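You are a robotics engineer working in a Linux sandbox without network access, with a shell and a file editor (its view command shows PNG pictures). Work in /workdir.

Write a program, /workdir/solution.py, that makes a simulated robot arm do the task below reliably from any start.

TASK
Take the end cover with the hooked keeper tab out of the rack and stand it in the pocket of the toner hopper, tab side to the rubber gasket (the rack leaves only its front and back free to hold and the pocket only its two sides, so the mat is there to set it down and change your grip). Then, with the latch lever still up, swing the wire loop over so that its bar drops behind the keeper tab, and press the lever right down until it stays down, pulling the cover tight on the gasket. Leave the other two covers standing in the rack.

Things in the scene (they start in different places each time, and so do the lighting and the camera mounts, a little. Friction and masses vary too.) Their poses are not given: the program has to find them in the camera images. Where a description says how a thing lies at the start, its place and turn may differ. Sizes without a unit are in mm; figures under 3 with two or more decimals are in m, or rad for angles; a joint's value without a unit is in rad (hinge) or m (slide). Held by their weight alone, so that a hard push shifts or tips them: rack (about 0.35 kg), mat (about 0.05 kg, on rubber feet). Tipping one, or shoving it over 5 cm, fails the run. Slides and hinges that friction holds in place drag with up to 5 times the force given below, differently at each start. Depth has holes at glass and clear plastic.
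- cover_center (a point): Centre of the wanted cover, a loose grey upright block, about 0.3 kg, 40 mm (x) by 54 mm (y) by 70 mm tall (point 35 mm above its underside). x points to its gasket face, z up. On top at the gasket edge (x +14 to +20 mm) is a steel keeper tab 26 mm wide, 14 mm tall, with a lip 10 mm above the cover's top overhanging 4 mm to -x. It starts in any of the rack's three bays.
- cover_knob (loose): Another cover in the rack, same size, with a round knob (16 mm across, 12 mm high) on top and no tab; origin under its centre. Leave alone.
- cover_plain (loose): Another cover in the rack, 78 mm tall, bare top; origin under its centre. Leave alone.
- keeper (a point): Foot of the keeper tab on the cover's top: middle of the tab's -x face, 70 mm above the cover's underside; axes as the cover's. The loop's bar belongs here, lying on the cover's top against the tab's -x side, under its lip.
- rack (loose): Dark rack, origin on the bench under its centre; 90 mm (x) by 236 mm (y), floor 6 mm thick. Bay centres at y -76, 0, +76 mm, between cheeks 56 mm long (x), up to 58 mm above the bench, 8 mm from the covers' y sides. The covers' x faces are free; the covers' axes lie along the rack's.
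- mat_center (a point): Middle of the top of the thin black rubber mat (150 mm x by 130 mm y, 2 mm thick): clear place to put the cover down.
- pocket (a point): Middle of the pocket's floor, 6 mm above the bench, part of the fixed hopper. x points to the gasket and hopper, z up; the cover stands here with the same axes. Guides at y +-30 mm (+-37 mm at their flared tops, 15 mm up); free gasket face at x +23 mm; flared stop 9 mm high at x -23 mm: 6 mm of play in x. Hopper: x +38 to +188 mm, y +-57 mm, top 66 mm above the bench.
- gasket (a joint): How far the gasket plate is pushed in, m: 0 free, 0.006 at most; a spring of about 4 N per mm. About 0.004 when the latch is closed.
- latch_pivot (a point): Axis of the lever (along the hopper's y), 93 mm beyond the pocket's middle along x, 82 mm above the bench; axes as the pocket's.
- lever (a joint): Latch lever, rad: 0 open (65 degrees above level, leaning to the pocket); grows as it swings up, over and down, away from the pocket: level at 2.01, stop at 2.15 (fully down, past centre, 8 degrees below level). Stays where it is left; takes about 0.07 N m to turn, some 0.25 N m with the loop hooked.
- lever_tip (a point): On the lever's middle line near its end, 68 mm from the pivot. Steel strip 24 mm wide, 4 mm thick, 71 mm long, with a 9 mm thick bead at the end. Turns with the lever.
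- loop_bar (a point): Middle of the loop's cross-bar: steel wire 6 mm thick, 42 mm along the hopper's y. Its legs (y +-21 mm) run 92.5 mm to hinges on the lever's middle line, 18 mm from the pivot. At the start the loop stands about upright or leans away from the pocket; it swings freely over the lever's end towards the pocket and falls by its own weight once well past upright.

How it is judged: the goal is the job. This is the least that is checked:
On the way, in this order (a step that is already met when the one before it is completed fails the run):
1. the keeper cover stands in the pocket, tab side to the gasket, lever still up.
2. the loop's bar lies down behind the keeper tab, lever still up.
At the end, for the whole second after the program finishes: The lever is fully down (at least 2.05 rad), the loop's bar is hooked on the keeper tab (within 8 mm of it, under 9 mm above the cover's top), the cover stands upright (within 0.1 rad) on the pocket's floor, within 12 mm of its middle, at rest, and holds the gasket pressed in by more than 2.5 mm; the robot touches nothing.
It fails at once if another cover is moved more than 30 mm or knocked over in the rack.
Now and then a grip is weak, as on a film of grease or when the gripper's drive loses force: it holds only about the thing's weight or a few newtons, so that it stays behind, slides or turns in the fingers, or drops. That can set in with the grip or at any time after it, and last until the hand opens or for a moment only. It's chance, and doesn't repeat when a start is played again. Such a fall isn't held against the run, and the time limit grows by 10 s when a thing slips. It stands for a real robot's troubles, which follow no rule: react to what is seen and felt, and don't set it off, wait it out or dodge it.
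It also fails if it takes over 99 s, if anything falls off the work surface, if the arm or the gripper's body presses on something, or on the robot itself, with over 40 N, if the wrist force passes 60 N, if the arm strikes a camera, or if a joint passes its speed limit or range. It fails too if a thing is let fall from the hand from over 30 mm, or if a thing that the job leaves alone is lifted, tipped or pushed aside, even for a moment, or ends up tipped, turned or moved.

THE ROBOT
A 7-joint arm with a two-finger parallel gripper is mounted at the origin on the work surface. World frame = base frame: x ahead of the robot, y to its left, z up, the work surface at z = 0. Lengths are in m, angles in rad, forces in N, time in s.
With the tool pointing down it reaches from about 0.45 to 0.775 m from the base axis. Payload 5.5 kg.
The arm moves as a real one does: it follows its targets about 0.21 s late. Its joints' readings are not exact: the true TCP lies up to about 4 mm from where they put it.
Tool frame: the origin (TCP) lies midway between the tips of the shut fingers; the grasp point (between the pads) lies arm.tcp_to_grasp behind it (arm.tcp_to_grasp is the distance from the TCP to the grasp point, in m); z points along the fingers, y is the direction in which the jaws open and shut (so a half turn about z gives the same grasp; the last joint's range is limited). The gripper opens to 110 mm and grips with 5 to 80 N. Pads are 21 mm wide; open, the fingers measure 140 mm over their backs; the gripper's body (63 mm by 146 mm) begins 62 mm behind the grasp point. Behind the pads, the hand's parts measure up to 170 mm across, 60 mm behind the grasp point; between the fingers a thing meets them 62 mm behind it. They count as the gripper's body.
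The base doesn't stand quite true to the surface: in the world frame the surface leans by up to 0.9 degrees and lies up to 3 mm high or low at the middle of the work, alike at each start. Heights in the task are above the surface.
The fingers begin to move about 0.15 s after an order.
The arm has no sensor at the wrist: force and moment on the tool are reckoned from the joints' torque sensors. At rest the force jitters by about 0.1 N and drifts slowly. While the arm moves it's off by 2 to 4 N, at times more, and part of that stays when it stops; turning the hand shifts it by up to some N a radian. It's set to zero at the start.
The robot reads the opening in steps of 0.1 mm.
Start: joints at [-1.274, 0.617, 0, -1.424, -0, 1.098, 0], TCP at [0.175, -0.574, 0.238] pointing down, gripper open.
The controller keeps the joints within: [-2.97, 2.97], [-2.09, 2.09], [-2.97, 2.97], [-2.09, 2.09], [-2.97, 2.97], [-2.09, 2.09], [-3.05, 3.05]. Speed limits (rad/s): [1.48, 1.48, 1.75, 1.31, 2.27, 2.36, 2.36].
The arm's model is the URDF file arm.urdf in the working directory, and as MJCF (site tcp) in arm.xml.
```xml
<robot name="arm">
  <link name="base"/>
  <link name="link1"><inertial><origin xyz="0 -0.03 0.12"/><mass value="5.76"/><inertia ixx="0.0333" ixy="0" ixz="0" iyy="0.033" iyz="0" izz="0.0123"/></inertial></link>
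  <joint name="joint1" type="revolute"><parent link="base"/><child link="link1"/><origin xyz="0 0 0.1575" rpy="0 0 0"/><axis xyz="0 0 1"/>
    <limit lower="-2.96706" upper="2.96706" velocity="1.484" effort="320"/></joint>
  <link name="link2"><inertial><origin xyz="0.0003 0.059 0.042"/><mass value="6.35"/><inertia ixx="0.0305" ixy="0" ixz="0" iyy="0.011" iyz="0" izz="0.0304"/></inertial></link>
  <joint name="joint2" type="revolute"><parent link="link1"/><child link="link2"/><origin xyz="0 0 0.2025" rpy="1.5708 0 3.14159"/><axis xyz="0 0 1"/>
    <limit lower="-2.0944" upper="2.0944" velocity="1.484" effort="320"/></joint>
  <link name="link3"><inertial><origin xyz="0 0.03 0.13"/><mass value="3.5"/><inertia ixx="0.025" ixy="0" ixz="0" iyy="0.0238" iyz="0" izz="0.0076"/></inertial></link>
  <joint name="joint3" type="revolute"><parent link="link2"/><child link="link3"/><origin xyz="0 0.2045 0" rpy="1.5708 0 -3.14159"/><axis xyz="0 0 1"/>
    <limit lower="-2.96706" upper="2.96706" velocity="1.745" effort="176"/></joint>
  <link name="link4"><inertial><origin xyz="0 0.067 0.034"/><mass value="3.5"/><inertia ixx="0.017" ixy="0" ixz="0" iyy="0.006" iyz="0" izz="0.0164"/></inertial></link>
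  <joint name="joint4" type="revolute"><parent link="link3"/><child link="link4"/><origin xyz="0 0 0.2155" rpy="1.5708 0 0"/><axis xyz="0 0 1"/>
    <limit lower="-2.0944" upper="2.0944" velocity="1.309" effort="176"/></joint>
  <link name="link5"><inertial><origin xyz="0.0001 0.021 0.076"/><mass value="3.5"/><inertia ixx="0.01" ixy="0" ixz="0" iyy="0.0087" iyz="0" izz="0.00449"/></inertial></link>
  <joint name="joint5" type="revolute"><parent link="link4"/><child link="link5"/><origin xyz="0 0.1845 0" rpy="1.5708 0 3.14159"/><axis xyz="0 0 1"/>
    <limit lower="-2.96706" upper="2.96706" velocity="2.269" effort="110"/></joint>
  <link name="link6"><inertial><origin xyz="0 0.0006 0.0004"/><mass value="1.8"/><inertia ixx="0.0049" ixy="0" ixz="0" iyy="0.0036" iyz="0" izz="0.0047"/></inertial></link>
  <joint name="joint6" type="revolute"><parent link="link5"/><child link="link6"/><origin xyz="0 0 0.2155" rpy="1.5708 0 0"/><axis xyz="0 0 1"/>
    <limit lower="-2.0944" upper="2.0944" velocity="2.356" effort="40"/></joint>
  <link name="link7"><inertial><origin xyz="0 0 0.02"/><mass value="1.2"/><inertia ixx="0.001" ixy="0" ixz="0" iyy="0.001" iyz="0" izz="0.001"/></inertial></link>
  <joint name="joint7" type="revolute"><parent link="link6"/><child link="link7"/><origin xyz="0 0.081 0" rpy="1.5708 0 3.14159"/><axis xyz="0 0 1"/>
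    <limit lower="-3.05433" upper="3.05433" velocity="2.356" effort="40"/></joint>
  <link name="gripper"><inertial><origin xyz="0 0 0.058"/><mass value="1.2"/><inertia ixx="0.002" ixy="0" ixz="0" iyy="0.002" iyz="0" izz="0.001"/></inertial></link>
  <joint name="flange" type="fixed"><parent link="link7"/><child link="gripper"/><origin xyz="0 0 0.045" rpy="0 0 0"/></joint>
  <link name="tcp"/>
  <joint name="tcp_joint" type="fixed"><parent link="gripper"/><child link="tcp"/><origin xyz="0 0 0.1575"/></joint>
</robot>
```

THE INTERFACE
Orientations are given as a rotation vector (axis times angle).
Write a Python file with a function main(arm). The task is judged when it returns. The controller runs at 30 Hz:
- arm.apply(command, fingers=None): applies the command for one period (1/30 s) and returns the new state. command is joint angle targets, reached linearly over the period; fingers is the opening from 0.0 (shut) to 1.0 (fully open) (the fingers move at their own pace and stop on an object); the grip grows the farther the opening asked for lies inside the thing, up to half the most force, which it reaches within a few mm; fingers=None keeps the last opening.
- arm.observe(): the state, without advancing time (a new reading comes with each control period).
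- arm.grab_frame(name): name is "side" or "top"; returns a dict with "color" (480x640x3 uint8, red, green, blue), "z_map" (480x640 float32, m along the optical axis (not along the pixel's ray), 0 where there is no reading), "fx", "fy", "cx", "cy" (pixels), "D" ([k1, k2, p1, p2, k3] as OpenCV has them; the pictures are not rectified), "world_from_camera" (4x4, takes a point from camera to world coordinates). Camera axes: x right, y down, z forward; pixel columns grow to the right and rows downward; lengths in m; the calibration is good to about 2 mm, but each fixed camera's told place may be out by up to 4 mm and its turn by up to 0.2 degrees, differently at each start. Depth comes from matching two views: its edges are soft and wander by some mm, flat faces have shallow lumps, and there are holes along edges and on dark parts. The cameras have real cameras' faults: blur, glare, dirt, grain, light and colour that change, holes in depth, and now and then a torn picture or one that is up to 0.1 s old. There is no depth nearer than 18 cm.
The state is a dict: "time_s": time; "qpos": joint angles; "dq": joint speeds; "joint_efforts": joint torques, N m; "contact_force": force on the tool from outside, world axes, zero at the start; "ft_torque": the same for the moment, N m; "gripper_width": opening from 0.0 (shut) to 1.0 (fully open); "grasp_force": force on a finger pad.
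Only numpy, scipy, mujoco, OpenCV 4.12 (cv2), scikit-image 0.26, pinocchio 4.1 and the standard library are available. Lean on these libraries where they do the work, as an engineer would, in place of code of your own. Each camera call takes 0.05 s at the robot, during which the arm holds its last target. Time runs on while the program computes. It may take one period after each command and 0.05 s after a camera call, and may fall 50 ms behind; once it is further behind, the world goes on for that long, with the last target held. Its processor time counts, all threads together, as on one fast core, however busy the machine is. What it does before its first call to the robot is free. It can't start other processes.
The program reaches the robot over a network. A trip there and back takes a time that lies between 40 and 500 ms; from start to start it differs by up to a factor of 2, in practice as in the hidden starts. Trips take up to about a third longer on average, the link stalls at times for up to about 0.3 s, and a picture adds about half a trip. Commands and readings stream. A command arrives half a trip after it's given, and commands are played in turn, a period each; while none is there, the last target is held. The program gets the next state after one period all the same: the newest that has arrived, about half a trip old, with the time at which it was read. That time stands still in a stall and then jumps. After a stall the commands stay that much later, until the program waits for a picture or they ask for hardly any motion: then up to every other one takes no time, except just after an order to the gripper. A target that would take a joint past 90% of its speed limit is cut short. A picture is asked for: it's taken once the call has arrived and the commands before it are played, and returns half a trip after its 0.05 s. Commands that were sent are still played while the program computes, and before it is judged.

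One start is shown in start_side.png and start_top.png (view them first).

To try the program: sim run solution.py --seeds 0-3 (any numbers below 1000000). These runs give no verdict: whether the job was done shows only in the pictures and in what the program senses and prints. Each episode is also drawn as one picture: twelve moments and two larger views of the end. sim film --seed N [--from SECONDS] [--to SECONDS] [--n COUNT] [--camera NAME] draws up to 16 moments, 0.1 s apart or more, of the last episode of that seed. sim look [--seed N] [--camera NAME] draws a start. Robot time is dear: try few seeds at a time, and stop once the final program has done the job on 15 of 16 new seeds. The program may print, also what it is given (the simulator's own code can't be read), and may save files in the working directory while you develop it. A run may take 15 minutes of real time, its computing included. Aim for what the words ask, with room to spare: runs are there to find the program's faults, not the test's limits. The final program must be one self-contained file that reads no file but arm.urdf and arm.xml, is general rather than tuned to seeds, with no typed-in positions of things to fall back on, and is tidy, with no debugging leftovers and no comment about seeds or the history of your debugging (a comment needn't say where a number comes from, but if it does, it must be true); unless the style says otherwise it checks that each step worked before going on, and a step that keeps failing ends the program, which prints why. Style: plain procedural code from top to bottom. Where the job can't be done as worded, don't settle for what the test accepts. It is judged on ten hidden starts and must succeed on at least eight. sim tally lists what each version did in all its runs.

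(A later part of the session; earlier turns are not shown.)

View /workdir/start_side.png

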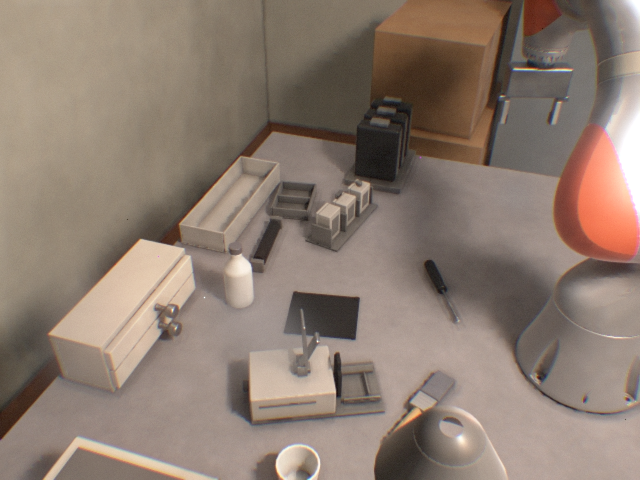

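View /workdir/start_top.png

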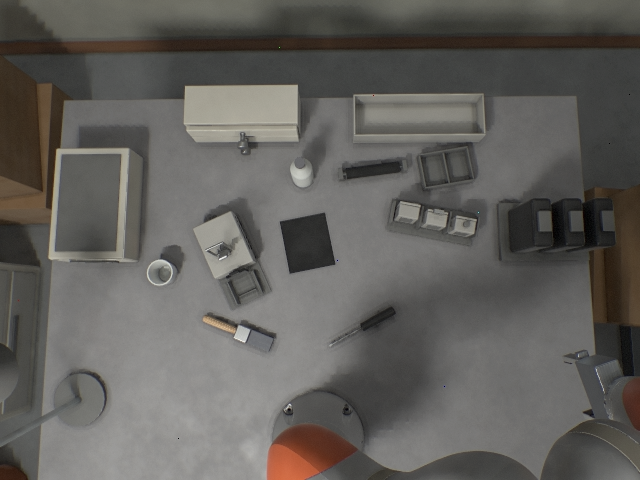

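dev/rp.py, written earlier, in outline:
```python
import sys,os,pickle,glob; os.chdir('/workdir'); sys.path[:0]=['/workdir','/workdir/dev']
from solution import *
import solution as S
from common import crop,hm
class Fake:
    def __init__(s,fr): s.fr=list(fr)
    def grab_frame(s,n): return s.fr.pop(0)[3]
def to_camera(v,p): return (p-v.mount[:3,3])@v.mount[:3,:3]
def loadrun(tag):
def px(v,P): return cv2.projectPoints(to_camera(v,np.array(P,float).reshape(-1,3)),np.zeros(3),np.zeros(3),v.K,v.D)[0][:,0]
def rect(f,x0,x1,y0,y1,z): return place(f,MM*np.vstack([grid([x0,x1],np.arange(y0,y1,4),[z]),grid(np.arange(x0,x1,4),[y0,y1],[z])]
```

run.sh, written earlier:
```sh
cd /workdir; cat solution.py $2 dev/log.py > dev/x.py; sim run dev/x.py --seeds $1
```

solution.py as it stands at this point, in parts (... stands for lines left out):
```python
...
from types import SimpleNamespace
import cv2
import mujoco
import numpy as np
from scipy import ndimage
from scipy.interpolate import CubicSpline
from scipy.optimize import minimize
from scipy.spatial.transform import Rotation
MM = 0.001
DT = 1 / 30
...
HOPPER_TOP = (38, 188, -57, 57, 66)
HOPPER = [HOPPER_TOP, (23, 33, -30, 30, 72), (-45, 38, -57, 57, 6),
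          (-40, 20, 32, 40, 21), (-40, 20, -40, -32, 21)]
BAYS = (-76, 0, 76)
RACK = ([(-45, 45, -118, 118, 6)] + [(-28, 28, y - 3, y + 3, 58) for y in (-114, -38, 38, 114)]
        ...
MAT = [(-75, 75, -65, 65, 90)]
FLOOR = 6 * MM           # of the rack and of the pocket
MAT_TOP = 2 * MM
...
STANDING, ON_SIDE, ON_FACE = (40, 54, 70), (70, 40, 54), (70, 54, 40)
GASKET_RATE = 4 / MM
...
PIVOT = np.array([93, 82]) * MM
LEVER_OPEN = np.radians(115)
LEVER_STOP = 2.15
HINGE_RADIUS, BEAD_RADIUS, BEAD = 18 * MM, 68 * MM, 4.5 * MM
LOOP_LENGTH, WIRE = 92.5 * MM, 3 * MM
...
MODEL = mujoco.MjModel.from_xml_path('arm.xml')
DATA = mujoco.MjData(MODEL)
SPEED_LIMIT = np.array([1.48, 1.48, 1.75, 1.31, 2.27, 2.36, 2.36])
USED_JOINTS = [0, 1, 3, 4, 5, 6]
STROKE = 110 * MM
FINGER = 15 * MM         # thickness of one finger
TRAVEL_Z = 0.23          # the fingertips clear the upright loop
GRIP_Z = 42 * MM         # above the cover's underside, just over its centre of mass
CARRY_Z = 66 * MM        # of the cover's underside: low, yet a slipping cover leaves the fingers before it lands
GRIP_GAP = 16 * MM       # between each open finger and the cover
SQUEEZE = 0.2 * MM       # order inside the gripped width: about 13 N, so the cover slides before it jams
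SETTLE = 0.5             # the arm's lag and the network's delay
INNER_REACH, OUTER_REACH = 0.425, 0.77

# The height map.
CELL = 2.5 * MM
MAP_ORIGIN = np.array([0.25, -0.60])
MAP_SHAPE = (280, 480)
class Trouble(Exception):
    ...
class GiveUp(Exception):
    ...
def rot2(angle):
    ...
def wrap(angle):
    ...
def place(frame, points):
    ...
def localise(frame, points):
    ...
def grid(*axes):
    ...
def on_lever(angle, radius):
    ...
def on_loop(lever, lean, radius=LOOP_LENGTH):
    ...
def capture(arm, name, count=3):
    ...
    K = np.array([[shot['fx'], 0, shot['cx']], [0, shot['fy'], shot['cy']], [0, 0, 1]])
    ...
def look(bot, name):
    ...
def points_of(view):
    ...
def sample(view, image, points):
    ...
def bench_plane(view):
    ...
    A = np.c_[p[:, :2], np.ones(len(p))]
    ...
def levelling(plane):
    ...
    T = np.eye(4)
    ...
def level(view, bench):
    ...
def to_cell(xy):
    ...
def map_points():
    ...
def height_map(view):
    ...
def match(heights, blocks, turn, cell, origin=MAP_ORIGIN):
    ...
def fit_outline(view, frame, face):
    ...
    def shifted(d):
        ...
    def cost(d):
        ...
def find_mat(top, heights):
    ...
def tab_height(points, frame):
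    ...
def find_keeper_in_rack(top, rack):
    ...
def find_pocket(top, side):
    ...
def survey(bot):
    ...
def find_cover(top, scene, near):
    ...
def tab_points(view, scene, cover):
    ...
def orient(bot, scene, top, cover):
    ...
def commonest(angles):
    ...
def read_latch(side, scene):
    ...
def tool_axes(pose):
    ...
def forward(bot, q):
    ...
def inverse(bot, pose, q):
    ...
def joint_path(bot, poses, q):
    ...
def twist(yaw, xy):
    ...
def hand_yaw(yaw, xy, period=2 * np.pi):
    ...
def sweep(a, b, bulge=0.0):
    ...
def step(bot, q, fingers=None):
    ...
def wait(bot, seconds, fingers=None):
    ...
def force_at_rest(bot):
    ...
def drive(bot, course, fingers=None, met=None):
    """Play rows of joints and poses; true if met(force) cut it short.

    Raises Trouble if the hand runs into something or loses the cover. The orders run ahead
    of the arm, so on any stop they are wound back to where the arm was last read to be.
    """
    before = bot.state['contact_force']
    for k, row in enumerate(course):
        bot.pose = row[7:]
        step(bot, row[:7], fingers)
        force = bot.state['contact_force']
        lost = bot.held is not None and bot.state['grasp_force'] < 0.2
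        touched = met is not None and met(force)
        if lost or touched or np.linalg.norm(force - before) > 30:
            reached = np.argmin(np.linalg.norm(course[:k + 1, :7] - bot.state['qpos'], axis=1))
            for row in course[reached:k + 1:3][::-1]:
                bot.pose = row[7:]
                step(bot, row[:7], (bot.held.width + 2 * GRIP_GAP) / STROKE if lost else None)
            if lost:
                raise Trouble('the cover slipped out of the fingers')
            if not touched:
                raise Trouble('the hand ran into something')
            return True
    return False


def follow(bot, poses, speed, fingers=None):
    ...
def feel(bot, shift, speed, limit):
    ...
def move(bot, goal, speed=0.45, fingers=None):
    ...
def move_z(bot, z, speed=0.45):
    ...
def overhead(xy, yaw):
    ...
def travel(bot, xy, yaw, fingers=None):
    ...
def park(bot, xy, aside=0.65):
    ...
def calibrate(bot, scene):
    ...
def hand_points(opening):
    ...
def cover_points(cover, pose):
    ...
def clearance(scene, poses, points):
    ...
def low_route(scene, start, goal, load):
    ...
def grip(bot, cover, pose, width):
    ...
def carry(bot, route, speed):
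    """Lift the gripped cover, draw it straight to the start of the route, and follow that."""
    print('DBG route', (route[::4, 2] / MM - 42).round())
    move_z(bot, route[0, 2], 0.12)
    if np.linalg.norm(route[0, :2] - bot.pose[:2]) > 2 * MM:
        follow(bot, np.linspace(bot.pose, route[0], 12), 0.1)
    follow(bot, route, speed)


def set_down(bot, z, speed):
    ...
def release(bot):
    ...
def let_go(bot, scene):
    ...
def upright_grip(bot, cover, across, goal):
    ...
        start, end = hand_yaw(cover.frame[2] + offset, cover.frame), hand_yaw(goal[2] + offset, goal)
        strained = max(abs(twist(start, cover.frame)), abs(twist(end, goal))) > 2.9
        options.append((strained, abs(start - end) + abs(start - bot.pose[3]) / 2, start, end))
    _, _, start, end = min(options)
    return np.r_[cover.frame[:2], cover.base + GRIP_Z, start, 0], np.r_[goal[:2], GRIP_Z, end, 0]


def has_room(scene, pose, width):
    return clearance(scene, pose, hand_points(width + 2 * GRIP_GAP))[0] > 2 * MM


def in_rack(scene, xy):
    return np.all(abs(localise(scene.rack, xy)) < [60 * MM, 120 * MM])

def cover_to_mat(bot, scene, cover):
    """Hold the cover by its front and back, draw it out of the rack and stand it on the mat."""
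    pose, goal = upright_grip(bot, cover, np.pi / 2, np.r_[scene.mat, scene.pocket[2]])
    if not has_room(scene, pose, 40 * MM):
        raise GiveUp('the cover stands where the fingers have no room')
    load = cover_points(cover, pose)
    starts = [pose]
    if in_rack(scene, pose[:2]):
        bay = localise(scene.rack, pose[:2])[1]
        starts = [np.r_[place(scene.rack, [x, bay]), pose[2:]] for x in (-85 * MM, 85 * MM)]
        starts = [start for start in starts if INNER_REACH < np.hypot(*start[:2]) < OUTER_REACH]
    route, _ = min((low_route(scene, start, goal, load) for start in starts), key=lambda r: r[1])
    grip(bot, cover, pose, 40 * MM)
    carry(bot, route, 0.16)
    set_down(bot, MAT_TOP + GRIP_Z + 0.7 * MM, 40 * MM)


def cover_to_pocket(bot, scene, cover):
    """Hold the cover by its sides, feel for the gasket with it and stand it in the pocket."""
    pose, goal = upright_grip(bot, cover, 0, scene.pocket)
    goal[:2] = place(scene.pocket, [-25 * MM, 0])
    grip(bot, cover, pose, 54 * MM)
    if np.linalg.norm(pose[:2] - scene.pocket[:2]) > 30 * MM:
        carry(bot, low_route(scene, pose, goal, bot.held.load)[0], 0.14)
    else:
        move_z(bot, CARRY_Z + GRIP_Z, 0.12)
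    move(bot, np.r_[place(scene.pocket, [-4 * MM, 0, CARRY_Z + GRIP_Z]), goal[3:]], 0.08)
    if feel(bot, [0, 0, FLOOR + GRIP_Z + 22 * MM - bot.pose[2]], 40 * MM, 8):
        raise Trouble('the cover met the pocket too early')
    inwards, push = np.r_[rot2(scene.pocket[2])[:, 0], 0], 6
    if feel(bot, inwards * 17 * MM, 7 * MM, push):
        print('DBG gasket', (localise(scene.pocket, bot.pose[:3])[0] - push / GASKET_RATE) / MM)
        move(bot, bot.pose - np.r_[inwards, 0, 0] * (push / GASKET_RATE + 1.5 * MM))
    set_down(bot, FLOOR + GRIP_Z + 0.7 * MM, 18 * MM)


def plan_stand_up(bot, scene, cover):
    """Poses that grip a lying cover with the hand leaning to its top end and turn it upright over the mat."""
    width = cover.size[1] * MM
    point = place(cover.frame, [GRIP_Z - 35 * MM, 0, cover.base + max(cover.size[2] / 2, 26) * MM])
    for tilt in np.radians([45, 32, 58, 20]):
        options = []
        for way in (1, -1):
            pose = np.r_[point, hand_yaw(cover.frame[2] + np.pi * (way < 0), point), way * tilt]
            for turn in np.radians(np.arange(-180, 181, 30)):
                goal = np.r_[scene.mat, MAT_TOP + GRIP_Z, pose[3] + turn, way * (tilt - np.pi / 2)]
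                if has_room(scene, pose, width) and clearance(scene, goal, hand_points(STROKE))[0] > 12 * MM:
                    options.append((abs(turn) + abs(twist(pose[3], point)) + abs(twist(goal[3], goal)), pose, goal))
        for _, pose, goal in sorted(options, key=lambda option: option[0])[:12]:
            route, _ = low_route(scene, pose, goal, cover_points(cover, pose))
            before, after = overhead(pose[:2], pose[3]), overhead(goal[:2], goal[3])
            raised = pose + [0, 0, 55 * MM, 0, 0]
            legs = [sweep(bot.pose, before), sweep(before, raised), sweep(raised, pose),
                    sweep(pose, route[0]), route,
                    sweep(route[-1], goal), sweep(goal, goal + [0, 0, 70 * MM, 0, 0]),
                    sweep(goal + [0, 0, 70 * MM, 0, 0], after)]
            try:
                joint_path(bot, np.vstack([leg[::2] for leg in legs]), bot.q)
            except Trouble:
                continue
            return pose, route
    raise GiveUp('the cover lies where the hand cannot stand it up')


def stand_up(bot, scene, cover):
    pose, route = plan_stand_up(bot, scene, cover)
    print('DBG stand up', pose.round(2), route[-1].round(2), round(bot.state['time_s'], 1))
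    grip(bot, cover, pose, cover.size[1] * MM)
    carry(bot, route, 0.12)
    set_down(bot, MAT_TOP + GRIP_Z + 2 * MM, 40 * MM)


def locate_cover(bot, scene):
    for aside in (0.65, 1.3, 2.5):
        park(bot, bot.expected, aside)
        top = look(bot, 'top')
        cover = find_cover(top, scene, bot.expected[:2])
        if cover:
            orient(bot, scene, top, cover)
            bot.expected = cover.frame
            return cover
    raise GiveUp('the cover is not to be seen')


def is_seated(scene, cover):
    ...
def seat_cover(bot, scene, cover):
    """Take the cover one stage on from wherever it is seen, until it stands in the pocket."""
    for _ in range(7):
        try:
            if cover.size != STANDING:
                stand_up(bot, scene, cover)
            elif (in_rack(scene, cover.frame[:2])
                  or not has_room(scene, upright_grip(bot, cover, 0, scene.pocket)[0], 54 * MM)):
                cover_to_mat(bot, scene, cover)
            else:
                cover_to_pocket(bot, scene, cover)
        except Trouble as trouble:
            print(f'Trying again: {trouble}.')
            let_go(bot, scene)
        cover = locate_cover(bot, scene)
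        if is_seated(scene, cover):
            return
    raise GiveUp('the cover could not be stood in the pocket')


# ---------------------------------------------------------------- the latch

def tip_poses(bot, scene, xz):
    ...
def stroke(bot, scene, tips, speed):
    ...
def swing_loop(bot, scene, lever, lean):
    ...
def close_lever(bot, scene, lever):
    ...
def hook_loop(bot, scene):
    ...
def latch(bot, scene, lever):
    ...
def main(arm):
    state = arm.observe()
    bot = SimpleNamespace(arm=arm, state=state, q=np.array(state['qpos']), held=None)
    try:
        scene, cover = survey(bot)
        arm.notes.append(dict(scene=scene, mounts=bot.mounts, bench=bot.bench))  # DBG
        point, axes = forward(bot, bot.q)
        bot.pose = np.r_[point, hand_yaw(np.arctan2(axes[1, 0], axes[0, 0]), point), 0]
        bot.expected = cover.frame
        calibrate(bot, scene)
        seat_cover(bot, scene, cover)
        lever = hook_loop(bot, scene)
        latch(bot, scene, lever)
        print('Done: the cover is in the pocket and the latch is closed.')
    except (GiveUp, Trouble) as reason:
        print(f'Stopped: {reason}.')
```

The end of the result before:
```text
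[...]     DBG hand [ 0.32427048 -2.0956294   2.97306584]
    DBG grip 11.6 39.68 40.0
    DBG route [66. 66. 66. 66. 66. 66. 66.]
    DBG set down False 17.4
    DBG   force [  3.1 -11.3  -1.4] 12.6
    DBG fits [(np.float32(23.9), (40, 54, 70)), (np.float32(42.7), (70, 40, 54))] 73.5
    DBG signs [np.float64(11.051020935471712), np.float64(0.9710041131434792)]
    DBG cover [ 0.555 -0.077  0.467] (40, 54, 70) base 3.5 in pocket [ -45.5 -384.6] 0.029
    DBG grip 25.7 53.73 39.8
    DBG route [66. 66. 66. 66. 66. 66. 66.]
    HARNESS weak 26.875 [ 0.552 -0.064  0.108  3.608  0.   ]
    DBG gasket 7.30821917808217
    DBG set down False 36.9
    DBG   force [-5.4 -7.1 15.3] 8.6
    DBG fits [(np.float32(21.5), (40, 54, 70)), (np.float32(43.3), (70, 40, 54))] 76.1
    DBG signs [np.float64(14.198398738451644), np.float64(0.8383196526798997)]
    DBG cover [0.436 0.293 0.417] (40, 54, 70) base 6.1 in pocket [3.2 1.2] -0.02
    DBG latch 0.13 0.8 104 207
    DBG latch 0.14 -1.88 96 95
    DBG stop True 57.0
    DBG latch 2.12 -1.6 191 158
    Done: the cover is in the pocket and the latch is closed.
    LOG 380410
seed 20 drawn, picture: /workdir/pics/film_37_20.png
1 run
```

```bash
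cd /workdir; python - <<'E'
s=open('solution.py').read()
def rep(a,b):
    global s
    assert a in s,a
    s=s.replace(a,b)
rep("GRIP_Z = 42 * MM         # above the cover's underside, just over its centre of mass","GRIP_Z = 56 * MM         # above the cover's underside, so that it hangs upright from the pads\nTURN_Z = 40 * MM         # the same for turning a lying cover: near its centre of mass")
rep("CARRY_Z = 66","CARRY_Z = 49")
rep("[GRIP_Z - 35 * MM, 0,","[TURN_Z - 35 * MM, 0,")
rep("MAT_TOP + GRIP_Z, pose[3] + turn","MAT_TOP + TURN_Z, pose[3] + turn")
rep("MAT_TOP + GRIP_Z + 2 * MM","MAT_TOP + TURN_Z + 2 * MM")
rep("[-4 * MM, 0, CARRY_Z","[-7 * MM, 0, CARRY_Z")
rep("GRIP_Z + 22 * MM - bot.pose[2]","GRIP_Z + 16 * MM - bot.pose[2]")
rep("inwards * 17 * MM, 7 * MM","inwards * 20 * MM, 7 * MM")
rep("/ MM - 42)","/ MM - 56)")
rep("    before = bot.state['contact_force']\n    for k, row","    most = max(35, np.linalg.norm(bot.state['contact_force']) + 15)\n    for k, row")
rep("np.linalg.norm(force - before) > 30","np.linalg.norm(force) > most")
rep('''        if is_seated(scene, cover):
            return
''','''        if is_seated(scene, cover):
            return
        # Along the jaws that set it down, the cover's place is known better than the camera tells it.
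        error = (bot.expected[:2] - cover.frame[:2]) @ jaws
        if cover.size == STANDING and abs(error) < 8 * MM:
            cover.frame[:2] += error * jaws
        bot.expected = cover.frame
''')
rep('''        cover = locate_cover(bot, scene)
''','''        jaws = tool_axes(bot.pose)[:2, 1]
        cover = locate_cover(bot, scene)
''')
rep('''            bot.expected = cover.frame
            return cover''','''            return cover''')
open('solution.py','w').write(s)
E
mk(){ (cat solution.py; echo "WHICH,DELAY,FORCE,DUR=$2"; cat dev/weak.py dev/log.py) > dev/x$1.py; }
mk 4 1,20,0.8,999; mk 5 2,20,0.8,999; mk 6 2,45,-10,999
sim run dev/x4.py --seeds 19; sim run dev/x5.py --seeds 17; sim run dev/x6.py --seeds 18
```

```text
seed 19: ran (56.43 s, 2.01 s of it while the program computed)
  peaks (forces smoothed over 0.04 s; joint_speed as a share of its limit): {'wrist_N': 24.53, 'joint_speed': 0.74}
  printed:
    DBG pocket [0.461 0.316 0.23 ] rack [ 0.55  -0.325  0.004] 0.019 cover [ 0.542 -0.247  0.004] mat [ 0.55  -0.042]
    DBG hand [-0.10177885  1.79908231  0.53548343]
    DBG grip 11.3 39.78 19.6
    DBG route [49. 49. 49. 49. 49. 49. 49.]
    HARNESS weak 13.85 [ 0.614 -0.171  0.105  4.792  0.   ]
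    Trying again: the cover slipped out of the fingers.
    DBG fits [(np.float32(24.8), (40, 54, 70)), (np.float32(45.7), (70, 40, 54))] 70.1
    DBG signs [np.float64(10.943478276728655), np.float64(1.7992813841840132)]
    DBG cover [ 0.608 -0.127 -0.083] (40, 54, 70) base 0.1 in pocket [  42.4 -465.7] -0.314
    DBG grip 22.9 53.63 40.0
    DBG route [49. 49. 49. 49. 49. 49. 49.]
    DBG gasket 7.546511627906902
    DBG set down False 34.3
    DBG   force [ 0.3  1.  -4.3] 12.3
    DBG fits [(np.float32(26.4), (40, 54, 70)), (np.float32(41.7), (70, 40, 54))] 76.2
    DBG signs [np.float64(13.293520432736898), np.float64(-0.2327210137548832)]
    DBG cover [0.463 0.319 0.221] (40, 54, 70) base 6.2 in pocket [2.4 1.6] -0.01
    DBG latch 0.08 0.19 69 144
    DBG latch 0.08 -1.88 74 98
    DBG stop True 53.4
    DBG latch 2.1 -1.62 185 162
    Done: the cover is in the pocket and the latch is closed.
    LOG 380668
seed 19 drawn, picture: /workdir/pics/film_38_19.png
1 run
seed 17: ran (59.22 s, 1.88 s of it while the program computed)
  peaks (forces smoothed over 0.04 s; joint_speed as a share of its limit): {'wrist_N': 25.81, 'joint_speed': 0.72}
  printed:
    DBG pocket [0.519 0.217 0.366] rack [ 0.375 -0.34   0.043] 0.02 cover [ 0.376 -0.413  0.043] mat [0.557 0.057]
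    DBG hand [-2.69361832  3.17933517  0.58762642]
    DBG grip 11.0 39.68 40.0
    DBG route [49. 49. 49. 49. 49. 49. 49.]
    DBG set down False 17.9
    DBG   force [ 2.3 -3.1 -1.7] 12.6
    DBG fits [(np.float32(25.3), (40, 54, 70)), (np.float32(44.4), (70, 40, 54))] 73.2
    DBG signs [np.float64(10.891056806234886), np.float64(-0.17983788990036942)]
    DBG cover [0.557 0.057 0.379] (40, 54, 70) base 3.2 in pocket [ -22.3 -163.2] 0.014
    DBG grip 25.9 53.63 39.9
    DBG route [49. 49. 49. 49. 49. 49. 49.]
    HARNESS weak 27.2833 [0.535 0.127 0.105 3.515 0.   ]
    DBG gasket 6.1511627906976445
    DBG set down False 34.7
    DBG   force [-1. -2. -1.] 3.1
    DBG fits [(np.float32(20.3), (40, 54, 70)), (np.float32(42.3), (70, 40, 54))] 77.3
    DBG signs [np.float64(12.258362889022038), np.float64(-1.1797477141544306)]
    DBG cover [0.52  0.219 0.349] (40, 54, 70) base 7.3 in pocket [1.5 1.8] -0.017
    DBG latch 0.18 0.88 67 151
    DBG latch 0.18 -1.92 60 63
    DBG stop True 56.2
    DBG latch 2.12 -1.63 156 126
    Done: the cover is in the pocket and the latch is closed.
    LOG 387257
seed 17 drawn, picture: /workdir/pics/film_39_17.png
1 run
seed 18: ran (32.76 s, 1.83 s of it while the program computed)
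  peaks (forces smoothed over 0.04 s; joint_speed as a share of its limit): {'wrist_N': 7.63, 'joint_speed': 0.74}
  printed:
    DBG pocket [0.38  0.273 0.234] rack [ 0.48  -0.32   0.025] 0.02 cover [ 0.468 -0.243  0.025] mat [ 0.45  -0.094]
    DBG hand [-2.90371305  2.96324313 -0.08358067]
    DBG grip 11.1 39.68 40.0
    DBG route [49. 49. 49. 49. 49. 49. 49.]
    DBG set down False 15.9
    DBG   force [ 6.1 -3.8 -2.3] 12.6
    DBG fits [(np.float32(20.7), (40, 54, 70)), (np.float32(42.7), (70, 40, 54))] 72.1
    DBG signs [np.float64(11.805844916276769), np.float64(1.0772894565420899)]
    DBG cover [ 0.454 -0.093  0.247] (40, 54, 70) base 2.1 in pocket [ -13.1 -373.3] 0.013
    DBG grip 24.0 53.63 40.0
    DBG route [49. 49. 49. 49. 49. 49. 49.]
    HARNESS weak 26.225 [0.416 0.097 0.105 3.382 0.   ]
    Trying again: the cover slipped out of the fingers.
    DBG fits [(np.float32(24.9), (70, 40, 54)), (np.float32(43.5), (70, 54, 40))] 53.4
    DBG signs [ 2 14]
    DBG cover [0.423 0.118 4.933] (70, 40, 54) base -0.6 in pocket [   5.8 -160.8] -1.584
    Stopped: the cover lies where the hand cannot stand it up.
    LOG 368189
seed 18 drawn, picture: /workdir/pics/film_40_18.png
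1 run
```

```bash
cd /workdir; cat > dev/t9.py <<'E'
from rp import *
d,sc,V=loadrun('368189'); v=V[4]
cover=find_cover(v,sc,np.array([.42,.1])); cover.frame[2]=4.933
point = place(cover.frame, [TURN_Z - 35 * MM, 0, cover.base + max(cover.size[2] / 2, 26) * MM])
for tilt in np.radians([45,32,58,20]):
    pose=np.r_[point,cover.frame[2],tilt]
    print([round(clearance(sc,pose+[0,0,dz,0,0],hand_points(.04+2*g))[0]*1000,1) for g in(.016,.008) for dz in(0,.01)])
cv2.imwrite('pics/a.png',np.hstack([show(V[0],np.r_[cover.frame[:2],.03],60,600),show(v,np.r_[cover.frame[:2],.03],60,600),show(V[5],np.r_[cover.frame[:2],.03],90,600)]))
E
python dev/t9.py
```

View /workdir/pics/a.png

```text
DBG fits [(np.float32(24.9), (70, 40, 54)), (np.float32(43.5), (70, 54, 40))] 53.4
[np.float64(-8.7), np.float64(1.3), np.float64(-9.1), np.float64(0.9)]
[np.float64(-8.7), np.float64(1.3), np.float64(-8.7), np.float64(1.3)]
[np.float64(-7.1), np.float64(2.9), np.float64(-8.3), np.float64(1.7)]
[np.float64(-8.0), np.float64(2.0), np.float64(-8.0), np.float64(2.0)]
```

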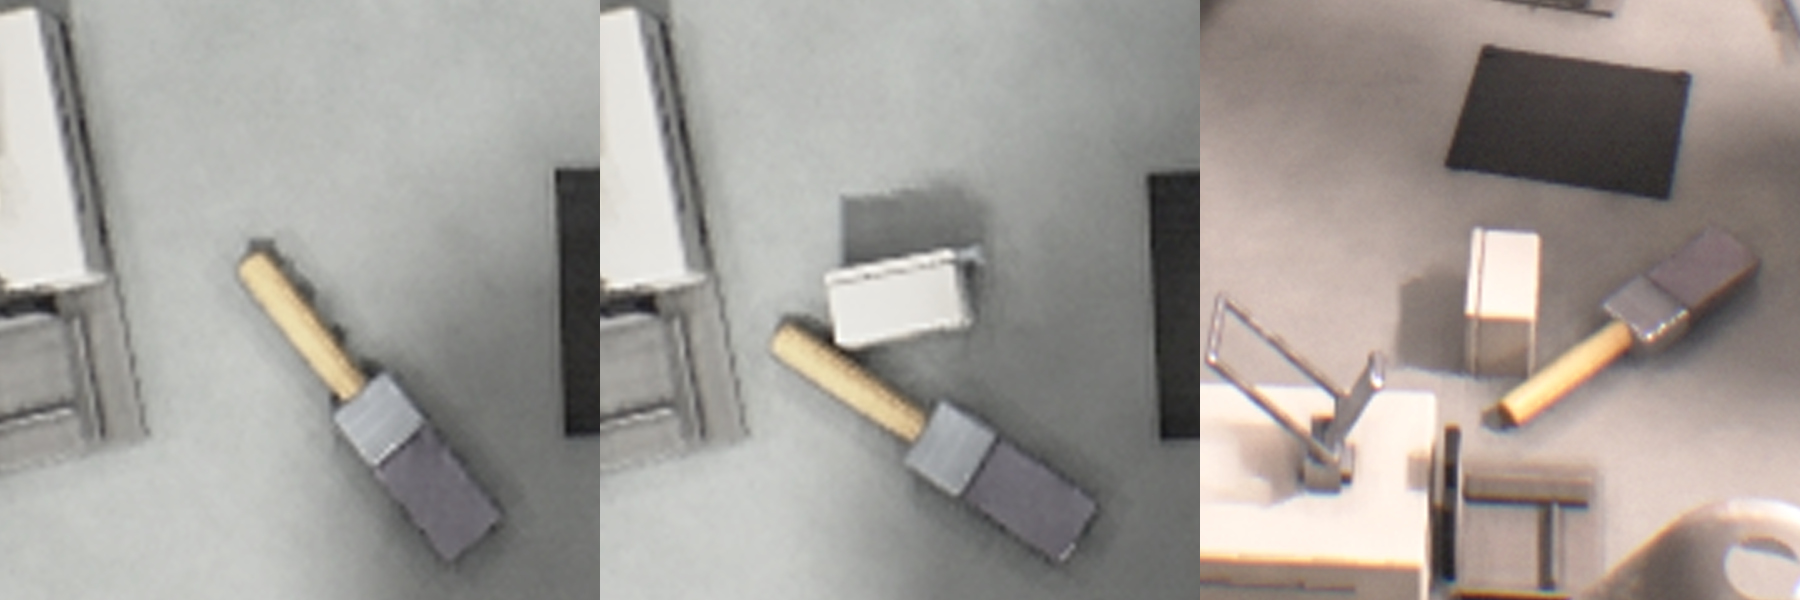

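```bash
cd /workdir; python - <<'E'
s=open('solution.py').read()
def rep(a,b):
    global s
    assert a in s,a
    s=s.replace(a,b)
rep('''way * tilt]
''','''way * tilt]
            pose[2] += max(0, 2 * MM - finger_room(scene, pose, width))
            if pose[2] > cover.base + (cover.size[2] - 6) * MM:
                continue
''')
rep("if has_room(scene, pose, width) and clearance(","if clearance(")
rep("cover.base + max(cover.size[2] / 2, 26) * MM]","cover.base + 26 * MM]")
rep('''def has_room(scene, pose, width):
    return clearance(scene, pose, hand_points(width + 2 * GRIP_GAP))[0] > 2 * MM''','''def finger_room(scene, pose, width):
    return clearance(scene, pose, hand_points(width + 2 * GRIP_GAP))[0]''')
rep("if not has_room(scene, pose, 40 * MM):","if finger_room(scene, pose, 40 * MM) < 2 * MM:")
rep("or not has_room(scene, upright_grip(bot, cover, 0, scene.pocket)[0], 54 * MM)):","or finger_room(scene, upright_grip(bot, cover, 0, scene.pocket)[0], 54 * MM) < 2 * MM):")
open('solution.py','w').write(s)
E
rm data/f_* data/r_*; bash dev/run.sh 21-28 | grep -v -e 'DBG fits' -e drawn
```

```text
seed 21: ran (55.73 s, 1.99 s of it while the program computed)
  peaks (forces smoothed over 0.04 s; joint_speed as a share of its limit): {'wrist_N': 23.18, 'joint_speed': 0.73}
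  printed:
    DBG pocket [0.508 0.254 0.245] rack [ 0.43  -0.28   6.107] 0.02 cover [ 0.443 -0.204  6.107] mat [ 0.465 -0.037]
    DBG hand [-4.36094103  1.9579284   1.03158511]
    DBG grip 10.8 39.68 40.0
    DBG route [49. 49. 49. 49. 49. 49. 49.]
    DBG set down False 15.9
    DBG   force [-0.5 -0.9 -3.7] 12.6
    DBG signs [np.float64(11.617506623198395), np.float64(2.2034229210698584)]
    DBG cover [ 0.466 -0.036  0.253] (40, 54, 70) base 3.0 in pocket [-111.1 -271.2] 0.008
    DBG grip 24.1 53.63 40.0
    DBG route [49. 49. 49. 49. 49. 49. 49.]
    DBG gasket 3.5930232558139994
    DBG set down False 33.5
    DBG   force [-2.   1.4 -5.7] 12.9
    DBG signs [np.float64(13.647873351576763), np.float64(0.30657234416061385)]
    DBG cover [0.509 0.256 0.239] (40, 54, 70) base 5.3 in pocket [2.1 1.9] -0.006
    DBG latch 0.03 0.19 53 156
    DBG latch 0.04 -1.9 52 85
    DBG stop True 52.7
    DBG latch 2.13 -1.62 144 112
    Done: the cover is in the pocket and the latch is closed.
    LOG 379996
seed 22: ran (55.56 s, 1.93 s of it while the program computed)
  peaks (forces smoothed over 0.04 s; joint_speed as a share of its limit): {'wrist_N': 25.85, 'joint_speed': 0.73}
  printed:
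    DBG pocket [0.453 0.207 0.394] rack [ 0.585 -0.15  -0.014] 0.018 cover [ 0.582 -0.15  -0.014] mat [ 0.439 -0.115]
    DBG hand [-2.07020094  1.4398141   5.5111131 ]
    DBG grip 10.4 39.68 40.0
    DBG route [49. 49. 49. 49. 49. 49. 49.]
    DBG set down False 14.8
    DBG   force [ 2.8  2.6 -1.6] 13.5
    DBG signs [np.float64(10.272012752206805), np.float64(1.5511435727756435)]
    DBG cover [ 0.443 -0.114  0.388] (40, 54, 70) base 2.6 in pocket [-133.2 -292.5] -0.006
    DBG grip 23.0 53.63 39.9
    DBG route [49. 49. 49. 49. 49. 49. 49.]
    DBG gasket 2.8953488372093092
    DBG set down False 32.6
    DBG   force [ 2.4 -0.9 -1.6] 14.7
    DBG signs [np.float64(13.218076938255265), np.float64(-0.5621315159872324)]
    DBG cover [0.455 0.21  0.384] (40, 54, 70) base 6.7 in pocket [2.9 2.7] -0.01
    DBG latch 0.14 0.83 83 136
    DBG latch 0.14 -1.9 79 71
    DBG stop True 52.6
    DBG latch 2.12 -1.61 149 129
    Done: the cover is in the pocket and the latch is closed.
    LOG 353942
seed 23: ran (58.28 s, 1.98 s of it while the program computed)
  peaks (forces smoothed over 0.04 s; joint_speed as a share of its limit): {'wrist_N': 32.3, 'joint_speed': 0.72}
  printed:
    DBG pocket [0.526 0.129 0.247] rack [ 0.465 -0.305  6.15 ] 0.022 cover [ 0.453 -0.379  6.15 ] mat [ 0.559 -0.035]
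    DBG hand [-2.08837569  2.65589961  2.98808293]
    DBG grip 10.5 39.68 40.0
    DBG route [49. 49. 49. 49. 49. 49. 49.]
    DBG set down False 16.7
    DBG   force [ 0.1  2.1 -3.8] 12.7
    DBG signs [np.float64(11.884744738451118), np.float64(0.43906824667971023)]
    DBG cover [ 0.559 -0.037  0.253] (40, 54, 70) base 2.2 in pocket [  -8.2 -169.4] 0.006
    DBG grip 24.8 53.63 40.0
    DBG route [49. 49. 49. 49. 49. 49. 49.]
    DBG gasket 6.383720930232475
    DBG set down False 33.8
    DBG   force [-8.   4.5 -3.5] 12.3
    DBG signs [np.float64(14.528593793805513), np.float64(0.3479209298867403)]
    DBG cover [0.529 0.13  0.257] (40, 54, 70) base 6.3 in pocket [3.5 0.6] 0.01
    DBG latch 0.11 0.84 56 81
    DBG latch 0.12 -1.92 40 28
    DBG stop True 55.2
    DBG latch 2.12 -1.62 109 80
    Done: the cover is in the pocket and the latch is closed.
    LOG 371121
seed 24: ran (55.37 s, 1.94 s of it while the program computed)
  peaks (forces smoothed over 0.04 s; joint_speed as a share of its limit): {'wrist_N': 24.9, 'joint_speed': 0.74}
  printed:
    DBG pocket [0.406 0.298 0.433] rack [ 0.5   -0.16   6.095] 0.021 cover [ 0.512 -0.08   6.095] mat [0.444 0.11 ]
    DBG hand [-2.90104183 -1.37115457  0.22933379]
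    DBG grip 10.6 39.68 40.0
    DBG route [49. 49. 49. 49. 49. 49. 49.]
    DBG set down False 15.5
    DBG   force [ 2.7 -1.7 -1.8] 12.6
    DBG signs [np.float64(12.586087406827048), np.float64(0.5333456804611103)]
    DBG cover [0.448 0.109 0.436] (40, 54, 70) base 3.7 in pocket [ -40.9 -189.3] 0.003
    DBG grip 23.6 53.63 40.0
    DBG route [49. 49. 49. 49. 49. 49. 49.]
    DBG gasket 2.8953488372093514
    DBG set down False 32.2
    DBG   force [-0.2 -3.5 -2.1] 12.5
    DBG signs [np.float64(14.842011256709114), np.float64(1.044258614680146)]
    DBG cover [0.408 0.301 0.443] (40, 54, 70) base 5.2 in pocket [3.6 2.5] 0.01
    DBG latch 0.08 0.79 115 203
    DBG latch 0.1 -1.91 108 76
    DBG stop True 52.4
    DBG latch 2.1 -1.61 186 164
    Done: the cover is in the pocket and the latch is closed.
    LOG 371050
seed 25: ran (57.03 s, 2.15 s of it while the program computed)
  peaks (forces smoothed over 0.04 s; joint_speed as a share of its limit): {'wrist_N': 28.01, 'joint_speed': 0.74}
  printed:
    DBG pocket [0.472 0.33  0.243] rack [ 0.51  -0.2    6.141] 0.02 cover [ 0.516 -0.124  6.141] mat [0.495 0.083]
    DBG hand [-5.38008268  2.62211021 -0.87894815]
    DBG grip 10.7 39.68 40.0
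    DBG route [49. 49. 49. 49. 49. 49. 49.]
    DBG set down False 15.8
    DBG   force [-0.7  2.8 -2.3] 12.9
    DBG signs [np.float64(10.142247783191365), np.float64(0.940325254207039)]
    DBG cover [0.497 0.082 0.258] (40, 54, 70) base 2.8 in pocket [ -35.3 -246.7] 0.015
    DBG grip 23.8 53.63 39.9
    DBG route [49. 49. 49. 49. 49. 49. 49.]
    DBG gasket 4.290697674418619
    DBG set down False 33.0
    DBG   force [-0.8 -0.2 -1.4] 14.6
    DBG signs [np.float64(13.279968116739227), np.float64(-0.5905684543729137)]
    DBG cover [0.474 0.332 0.236] (40, 54, 70) base 6.4 in pocket [2.5 1.4] -0.007
    DBG latch 0.15 0.86 83 219
    DBG latch 0.15 -1.89 66 88
    DBG stop True 54.1
    DBG latch 2.15 -1.59 153 158
    Done: the cover is in the pocket and the latch is closed.
    LOG 356231
seed 26: ran (56.68 s, 2.12 s of it while the program computed)
  peaks (forces smoothed over 0.04 s; joint_speed as a share of its limit): {'wrist_N': 24.88, 'joint_speed': 0.73}
  printed:
    DBG pocket [0.445 0.227 0.516] rack [ 0.55  -0.335  6.14 ] 0.023 cover [ 0.555 -0.262  6.14 ] mat [ 0.439 -0.131]
    DBG hand [-0.08741636  0.16248478 -2.94576025]
    DBG grip 10.6 39.68 40.0
    DBG route [49. 49. 49. 49. 49. 49. 49.]
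    DBG set down False 15.2
    DBG   force [-2.2  1.2 -3.6] 12.8
    DBG signs [np.float64(10.885984457218584), np.float64(1.5884329341957795)]
    DBG cover [ 0.437 -0.129  0.514] (40, 54, 70) base 3.6 in pocket [-183.3 -305.8] -0.002
    DBG grip 23.4 53.73 19.9
    DBG route [49. 49. 49. 49. 49. 49. 49.]
    DBG gasket 5.918604651162774
    DBG set down False 33.6
    DBG   force [ 0.3  0.9 -4.3] 8.8
    DBG signs [np.float64(14.412418773272861), np.float64(-1.4237626815838098)]
    DBG cover [0.446 0.231 0.52 ] (40, 54, 70) base 7.2 in pocket [2.1 2.9] 0.004
    DBG latch 0.27 0.9 70 143
    DBG latch 0.29 -1.94 63 55
    DBG stop True 53.8
    DBG latch 2.12 -1.63 165 110
    Done: the cover is in the pocket and the latch is closed.
    LOG 386450
seed 27: ran (58.48 s, 2.18 s of it while the program computed)
  peaks (forces smoothed over 0.04 s; joint_speed as a share of its limit): {'wrist_N': 23.78, 'joint_speed': 0.74}
  printed:
    DBG pocket [0.49  0.294 0.346] rack [ 0.605 -0.27   6.152] 0.022 cover [ 0.594 -0.345  6.152] mat [0.56 0.02]
    DBG hand [-4.4241724   1.39782174  1.05624764]
    DBG grip 11.1 39.78 13.3
    DBG route [49. 49. 49. 49. 49. 49. 49.]
    DBG set down False 17.2
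    DBG   force [-6.3  2.5 -1.1] 8.8
    DBG signs [np.float64(9.387610830663121), np.float64(-0.3263244910026799)]
    DBG cover [0.563 0.019 0.358] (40, 54, 70) base 2.8 in pocket [ -24.6 -283.8] 0.011
    DBG grip 25.3 53.63 40.0
    DBG route [49. 49. 49. 49. 49. 49. 49.]
    DBG gasket 4.290697674418569
    DBG set down False 34.7
    DBG   force [-2.   6.6 -3. ] 13.6
    DBG signs [np.float64(13.233030476814761), np.float64(-0.26557797922579596)]
    DBG cover [0.493 0.296 0.339] (40, 54, 70) base 7.1 in pocket [3.9 0.8] -0.007
    DBG latch 0.08 0.72 66 220
    DBG latch 0.07 -1.89 68 85
    DBG stop True 55.6
    DBG latch 2.12 -1.61 155 158
    Done: the cover is in the pocket and the latch is closed.
    LOG 358215
seed 28: ran (58.99 s, 1.93 s of it while the program computed)
  peaks (forces smoothed over 0.04 s; joint_speed as a share of its limit): {'wrist_N': 24.29, 'joint_speed': 0.74}
  printed:
    DBG pocket [0.468 0.338 0.219] rack [ 0.465 -0.34   0.188] 0.02 cover [ 0.462 -0.338  0.188] mat [0.52  0.114]
    DBG hand [-2.6562604   3.91647493  0.60597582]
    DBG grip 11.7 39.68 40.0
    DBG route [49. 49. 49. 49. 49. 49. 49.]
    DBG set down False 18.4
    DBG   force [-1.5  1.9 -3. ] 12.6
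    DBG signs [np.float64(10.356024794239701), np.float64(0.8906290906018342)]
    DBG cover [0.52  0.114 0.252] (40, 54, 70) base 3.2 in pocket [   2.4 -229.9] 0.034
    DBG grip 26.7 53.83 39.7
    DBG route [49. 49. 49. 49. 49. 49. 49.]
    DBG gasket 5.6860465116279295
    DBG set down False 36.0
    DBG   force [ 0.4  0.2 -0.9] 17.3
    DBG signs [np.float64(13.418973199710933), np.float64(0.011352210421677)]
    DBG cover [0.47  0.34  0.168] (40, 54, 70) base 6.2 in pocket [2.5 1.4] -0.051
    DBG latch 0.18 0.19 62 196
    DBG latch 0.18 -1.89 67 114
    DBG stop True 55.9
    DBG latch 2.11 -1.62 170 169
    Done: the cover is in the pocket and the latch is closed.
    LOG 380847
8 run
```

```bash
cd /workdir; cat > dev/t10.py <<'E'
import pickle,glob,numpy as np
for f in sorted(glob.glob('data/r_*.pkl')):
    L=pickle.load(open(f,'rb'))['log']
    g=np.array([s['grasp_force'] for _,_,s in L]); w=np.array([s['gripper_width']*110 for _,_,s in L]); t=np.array([s['time_s'] for _,_,s in L]); F=np.array([s['contact_force'] for _,_,s in L])
    out=[];last=-9
    for i in range(len(L)):
        if w[i]>30 and abs(g[i]-last)>1.5: out.append('%.1f:%.0f'%(t[i],g[i])); last=g[i]
    print(f,' '.join(out))
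    n=np.linalg.norm(F,axis=1); lat=w<5
    i0=np.argmax(lat); print('    maxF hold %.1f; latch per sec'%n[(g>1)&~lat].max(), [round(np.linalg.norm(F[k:k+30]-F[k-5],axis=1).max()) for k in range(i0,len(L),30)])
E
python dev/t10.py
```

```bash
cd /workdir; sim film --seed 24 --from 36.5 --to 53 --n 16 --camera side
```

```text
data/r_353942.pkl 2.2:0 10.1:40 10.7:16 10.8:14 15.4:7 15.4:0 22.4:40 23.4:15 33.2:11 33.2:7 33.3:0
    maxF hold 10.5; latch per sec [5, 4, 4, 4, 4, 4, 3, 6, 7, 3, 4, 4, 2, 17, 18, 2]
data/r_356231.pkl 2.2:0 10.4:17 10.4:40 11.1:14 16.4:4 16.4:0 23.2:27 23.2:40 24.1:20 24.1:15 33.6:7 33.6:0
    maxF hold 11.6; latch per sec [4, 5, 6, 3, 4, 4, 4, 6, 8, 8, 4, 5, 3, 2, 11, 17, 3]
data/r_358215.pkl 2.3:0 10.7:16 10.7:40 10.9:23 10.9:15 11.0:13 11.4:9 17.8:5 17.8:0 24.7:23 24.7:40 25.6:26 25.7:15 35.3:9 35.3:5 35.4:0
    maxF hold 18.4; latch per sec [4, 4, 4, 4, 5, 6, 6, 9, 7, 4, 5, 4, 3, 2, 20, 26]
data/r_371050.pkl 2.1:0 10.2:40 10.9:14 10.9:13 16.1:4 16.1:0 23.0:40 23.9:13 32.8:3 32.8:0
    maxF hold 25.9; latch per sec [4, 3, 2, 3, 4, 6, 3, 12, 11, 3, 5, 3, 3, 2, 22, 3]
data/r_371121.pkl 2.3:0 10.2:40 10.9:15 10.9:13 17.3:3 17.3:0 24.2:40 25.2:17 25.2:13 34.4:7 34.5:0
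    maxF hold 18.8; latch per sec [7, 5, 3, 3, 3, 4, 4, 9, 8, 4, 7, 3, 4, 3, 21, 23, 4]
data/r_379996.pkl 2.4:0 10.7:40 11.3:14 16.5:1 23.5:40 24.4:15 24.4:13 34.0:4 34.0:0
    maxF hold 8.9; latch per sec [5, 6, 3, 5, 3, 10, 7, 8, 3, 5, 3, 1, 7, 20, 3]
data/r_380847.pkl 2.4:0 11.3:40 12.0:24 12.0:13 19.0:4 19.1:0 26.2:40 27.1:25 27.1:18 34.3:17 36.6:8 36.6:0
    maxF hold 10.7; latch per sec [3, 4, 3, 4, 4, 6, 7, 7, 5, 5, 2, 2, 2, 22, 13]
data/r_386450.pkl 2.2:0 10.2:40 10.9:25 10.9:13 15.8:4 15.9:0 22.7:21 22.8:40 22.9:28 23.0:22 23.0:20 23.6:40 23.7:14 23.7:9 34.2:4 34.3:0
    maxF hold 12.1; latch per sec [5, 4, 3, 4, 3, 4, 3, 9, 5, 4, 6, 2, 2, 2, 23, 7]
```

```text
picture: /workdir/pics/part_2_24.png
```

View /workdir/pics/part_2_24.png

```bash
cd /workdir; python - <<'E'
import pickle,numpy as np
L=pickle.load(open('data/r_371050.pkl','rb'))['log']
for i,(q,f,s) in enumerate(L):
    if np.linalg.norm(s['contact_force'])>17 : print(i,s['time_s'],s['contact_force'].round(1),round(s['grasp_force'],1))
E
```

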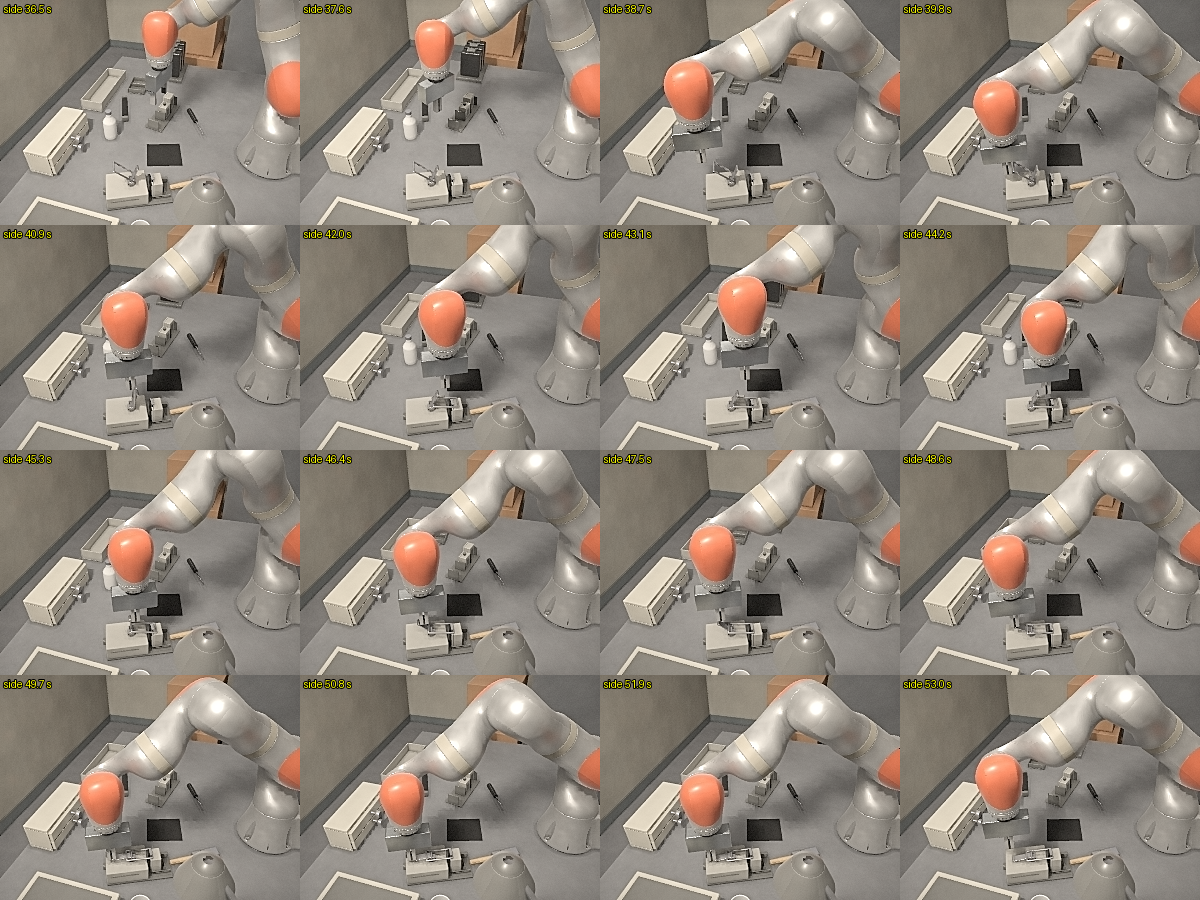

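```text
875 32.6083 [-2.8 -6.9 18.9] 12.3
876 32.6417 [-3.  -6.5 21.2] 12.4
877 32.675 [-3.4 -6.7 22.8] 12.4
878 32.7 [-4.2 -7.3 24.4] 12.4
879 32.7417 [-4.5 -7.7 23.8] 12.4
1405 52.2083 [-7.6 -2.8 15.6] 7.2
1406 52.25 [-7.8 -3.1 17.5] 8.0
1407 52.2833 [-8.2 -3.6 18.6] 8.6
1408 52.3083 [-8.6 -3.7 19.3] 9.1
1409 52.35 [-9.2 -4.4 21. ] 9.9
1410 52.3833 [-9.5 -4.7 22.4] 10.5
1411 52.4167 [-10.   -4.6  23.7] 11.1
1412 52.4417 [-10.3  -4.6  24.4] 11.5
1413 52.4833 [-10.3  -4.7  24.4] 11.4
1414 52.5167 [-9.9 -4.3 22.7] 10.6
1415 52.5417 [-9.5 -4.1 20.7] 9.7
1416 52.5667 [-9.  -3.8 18.2] 8.6
```

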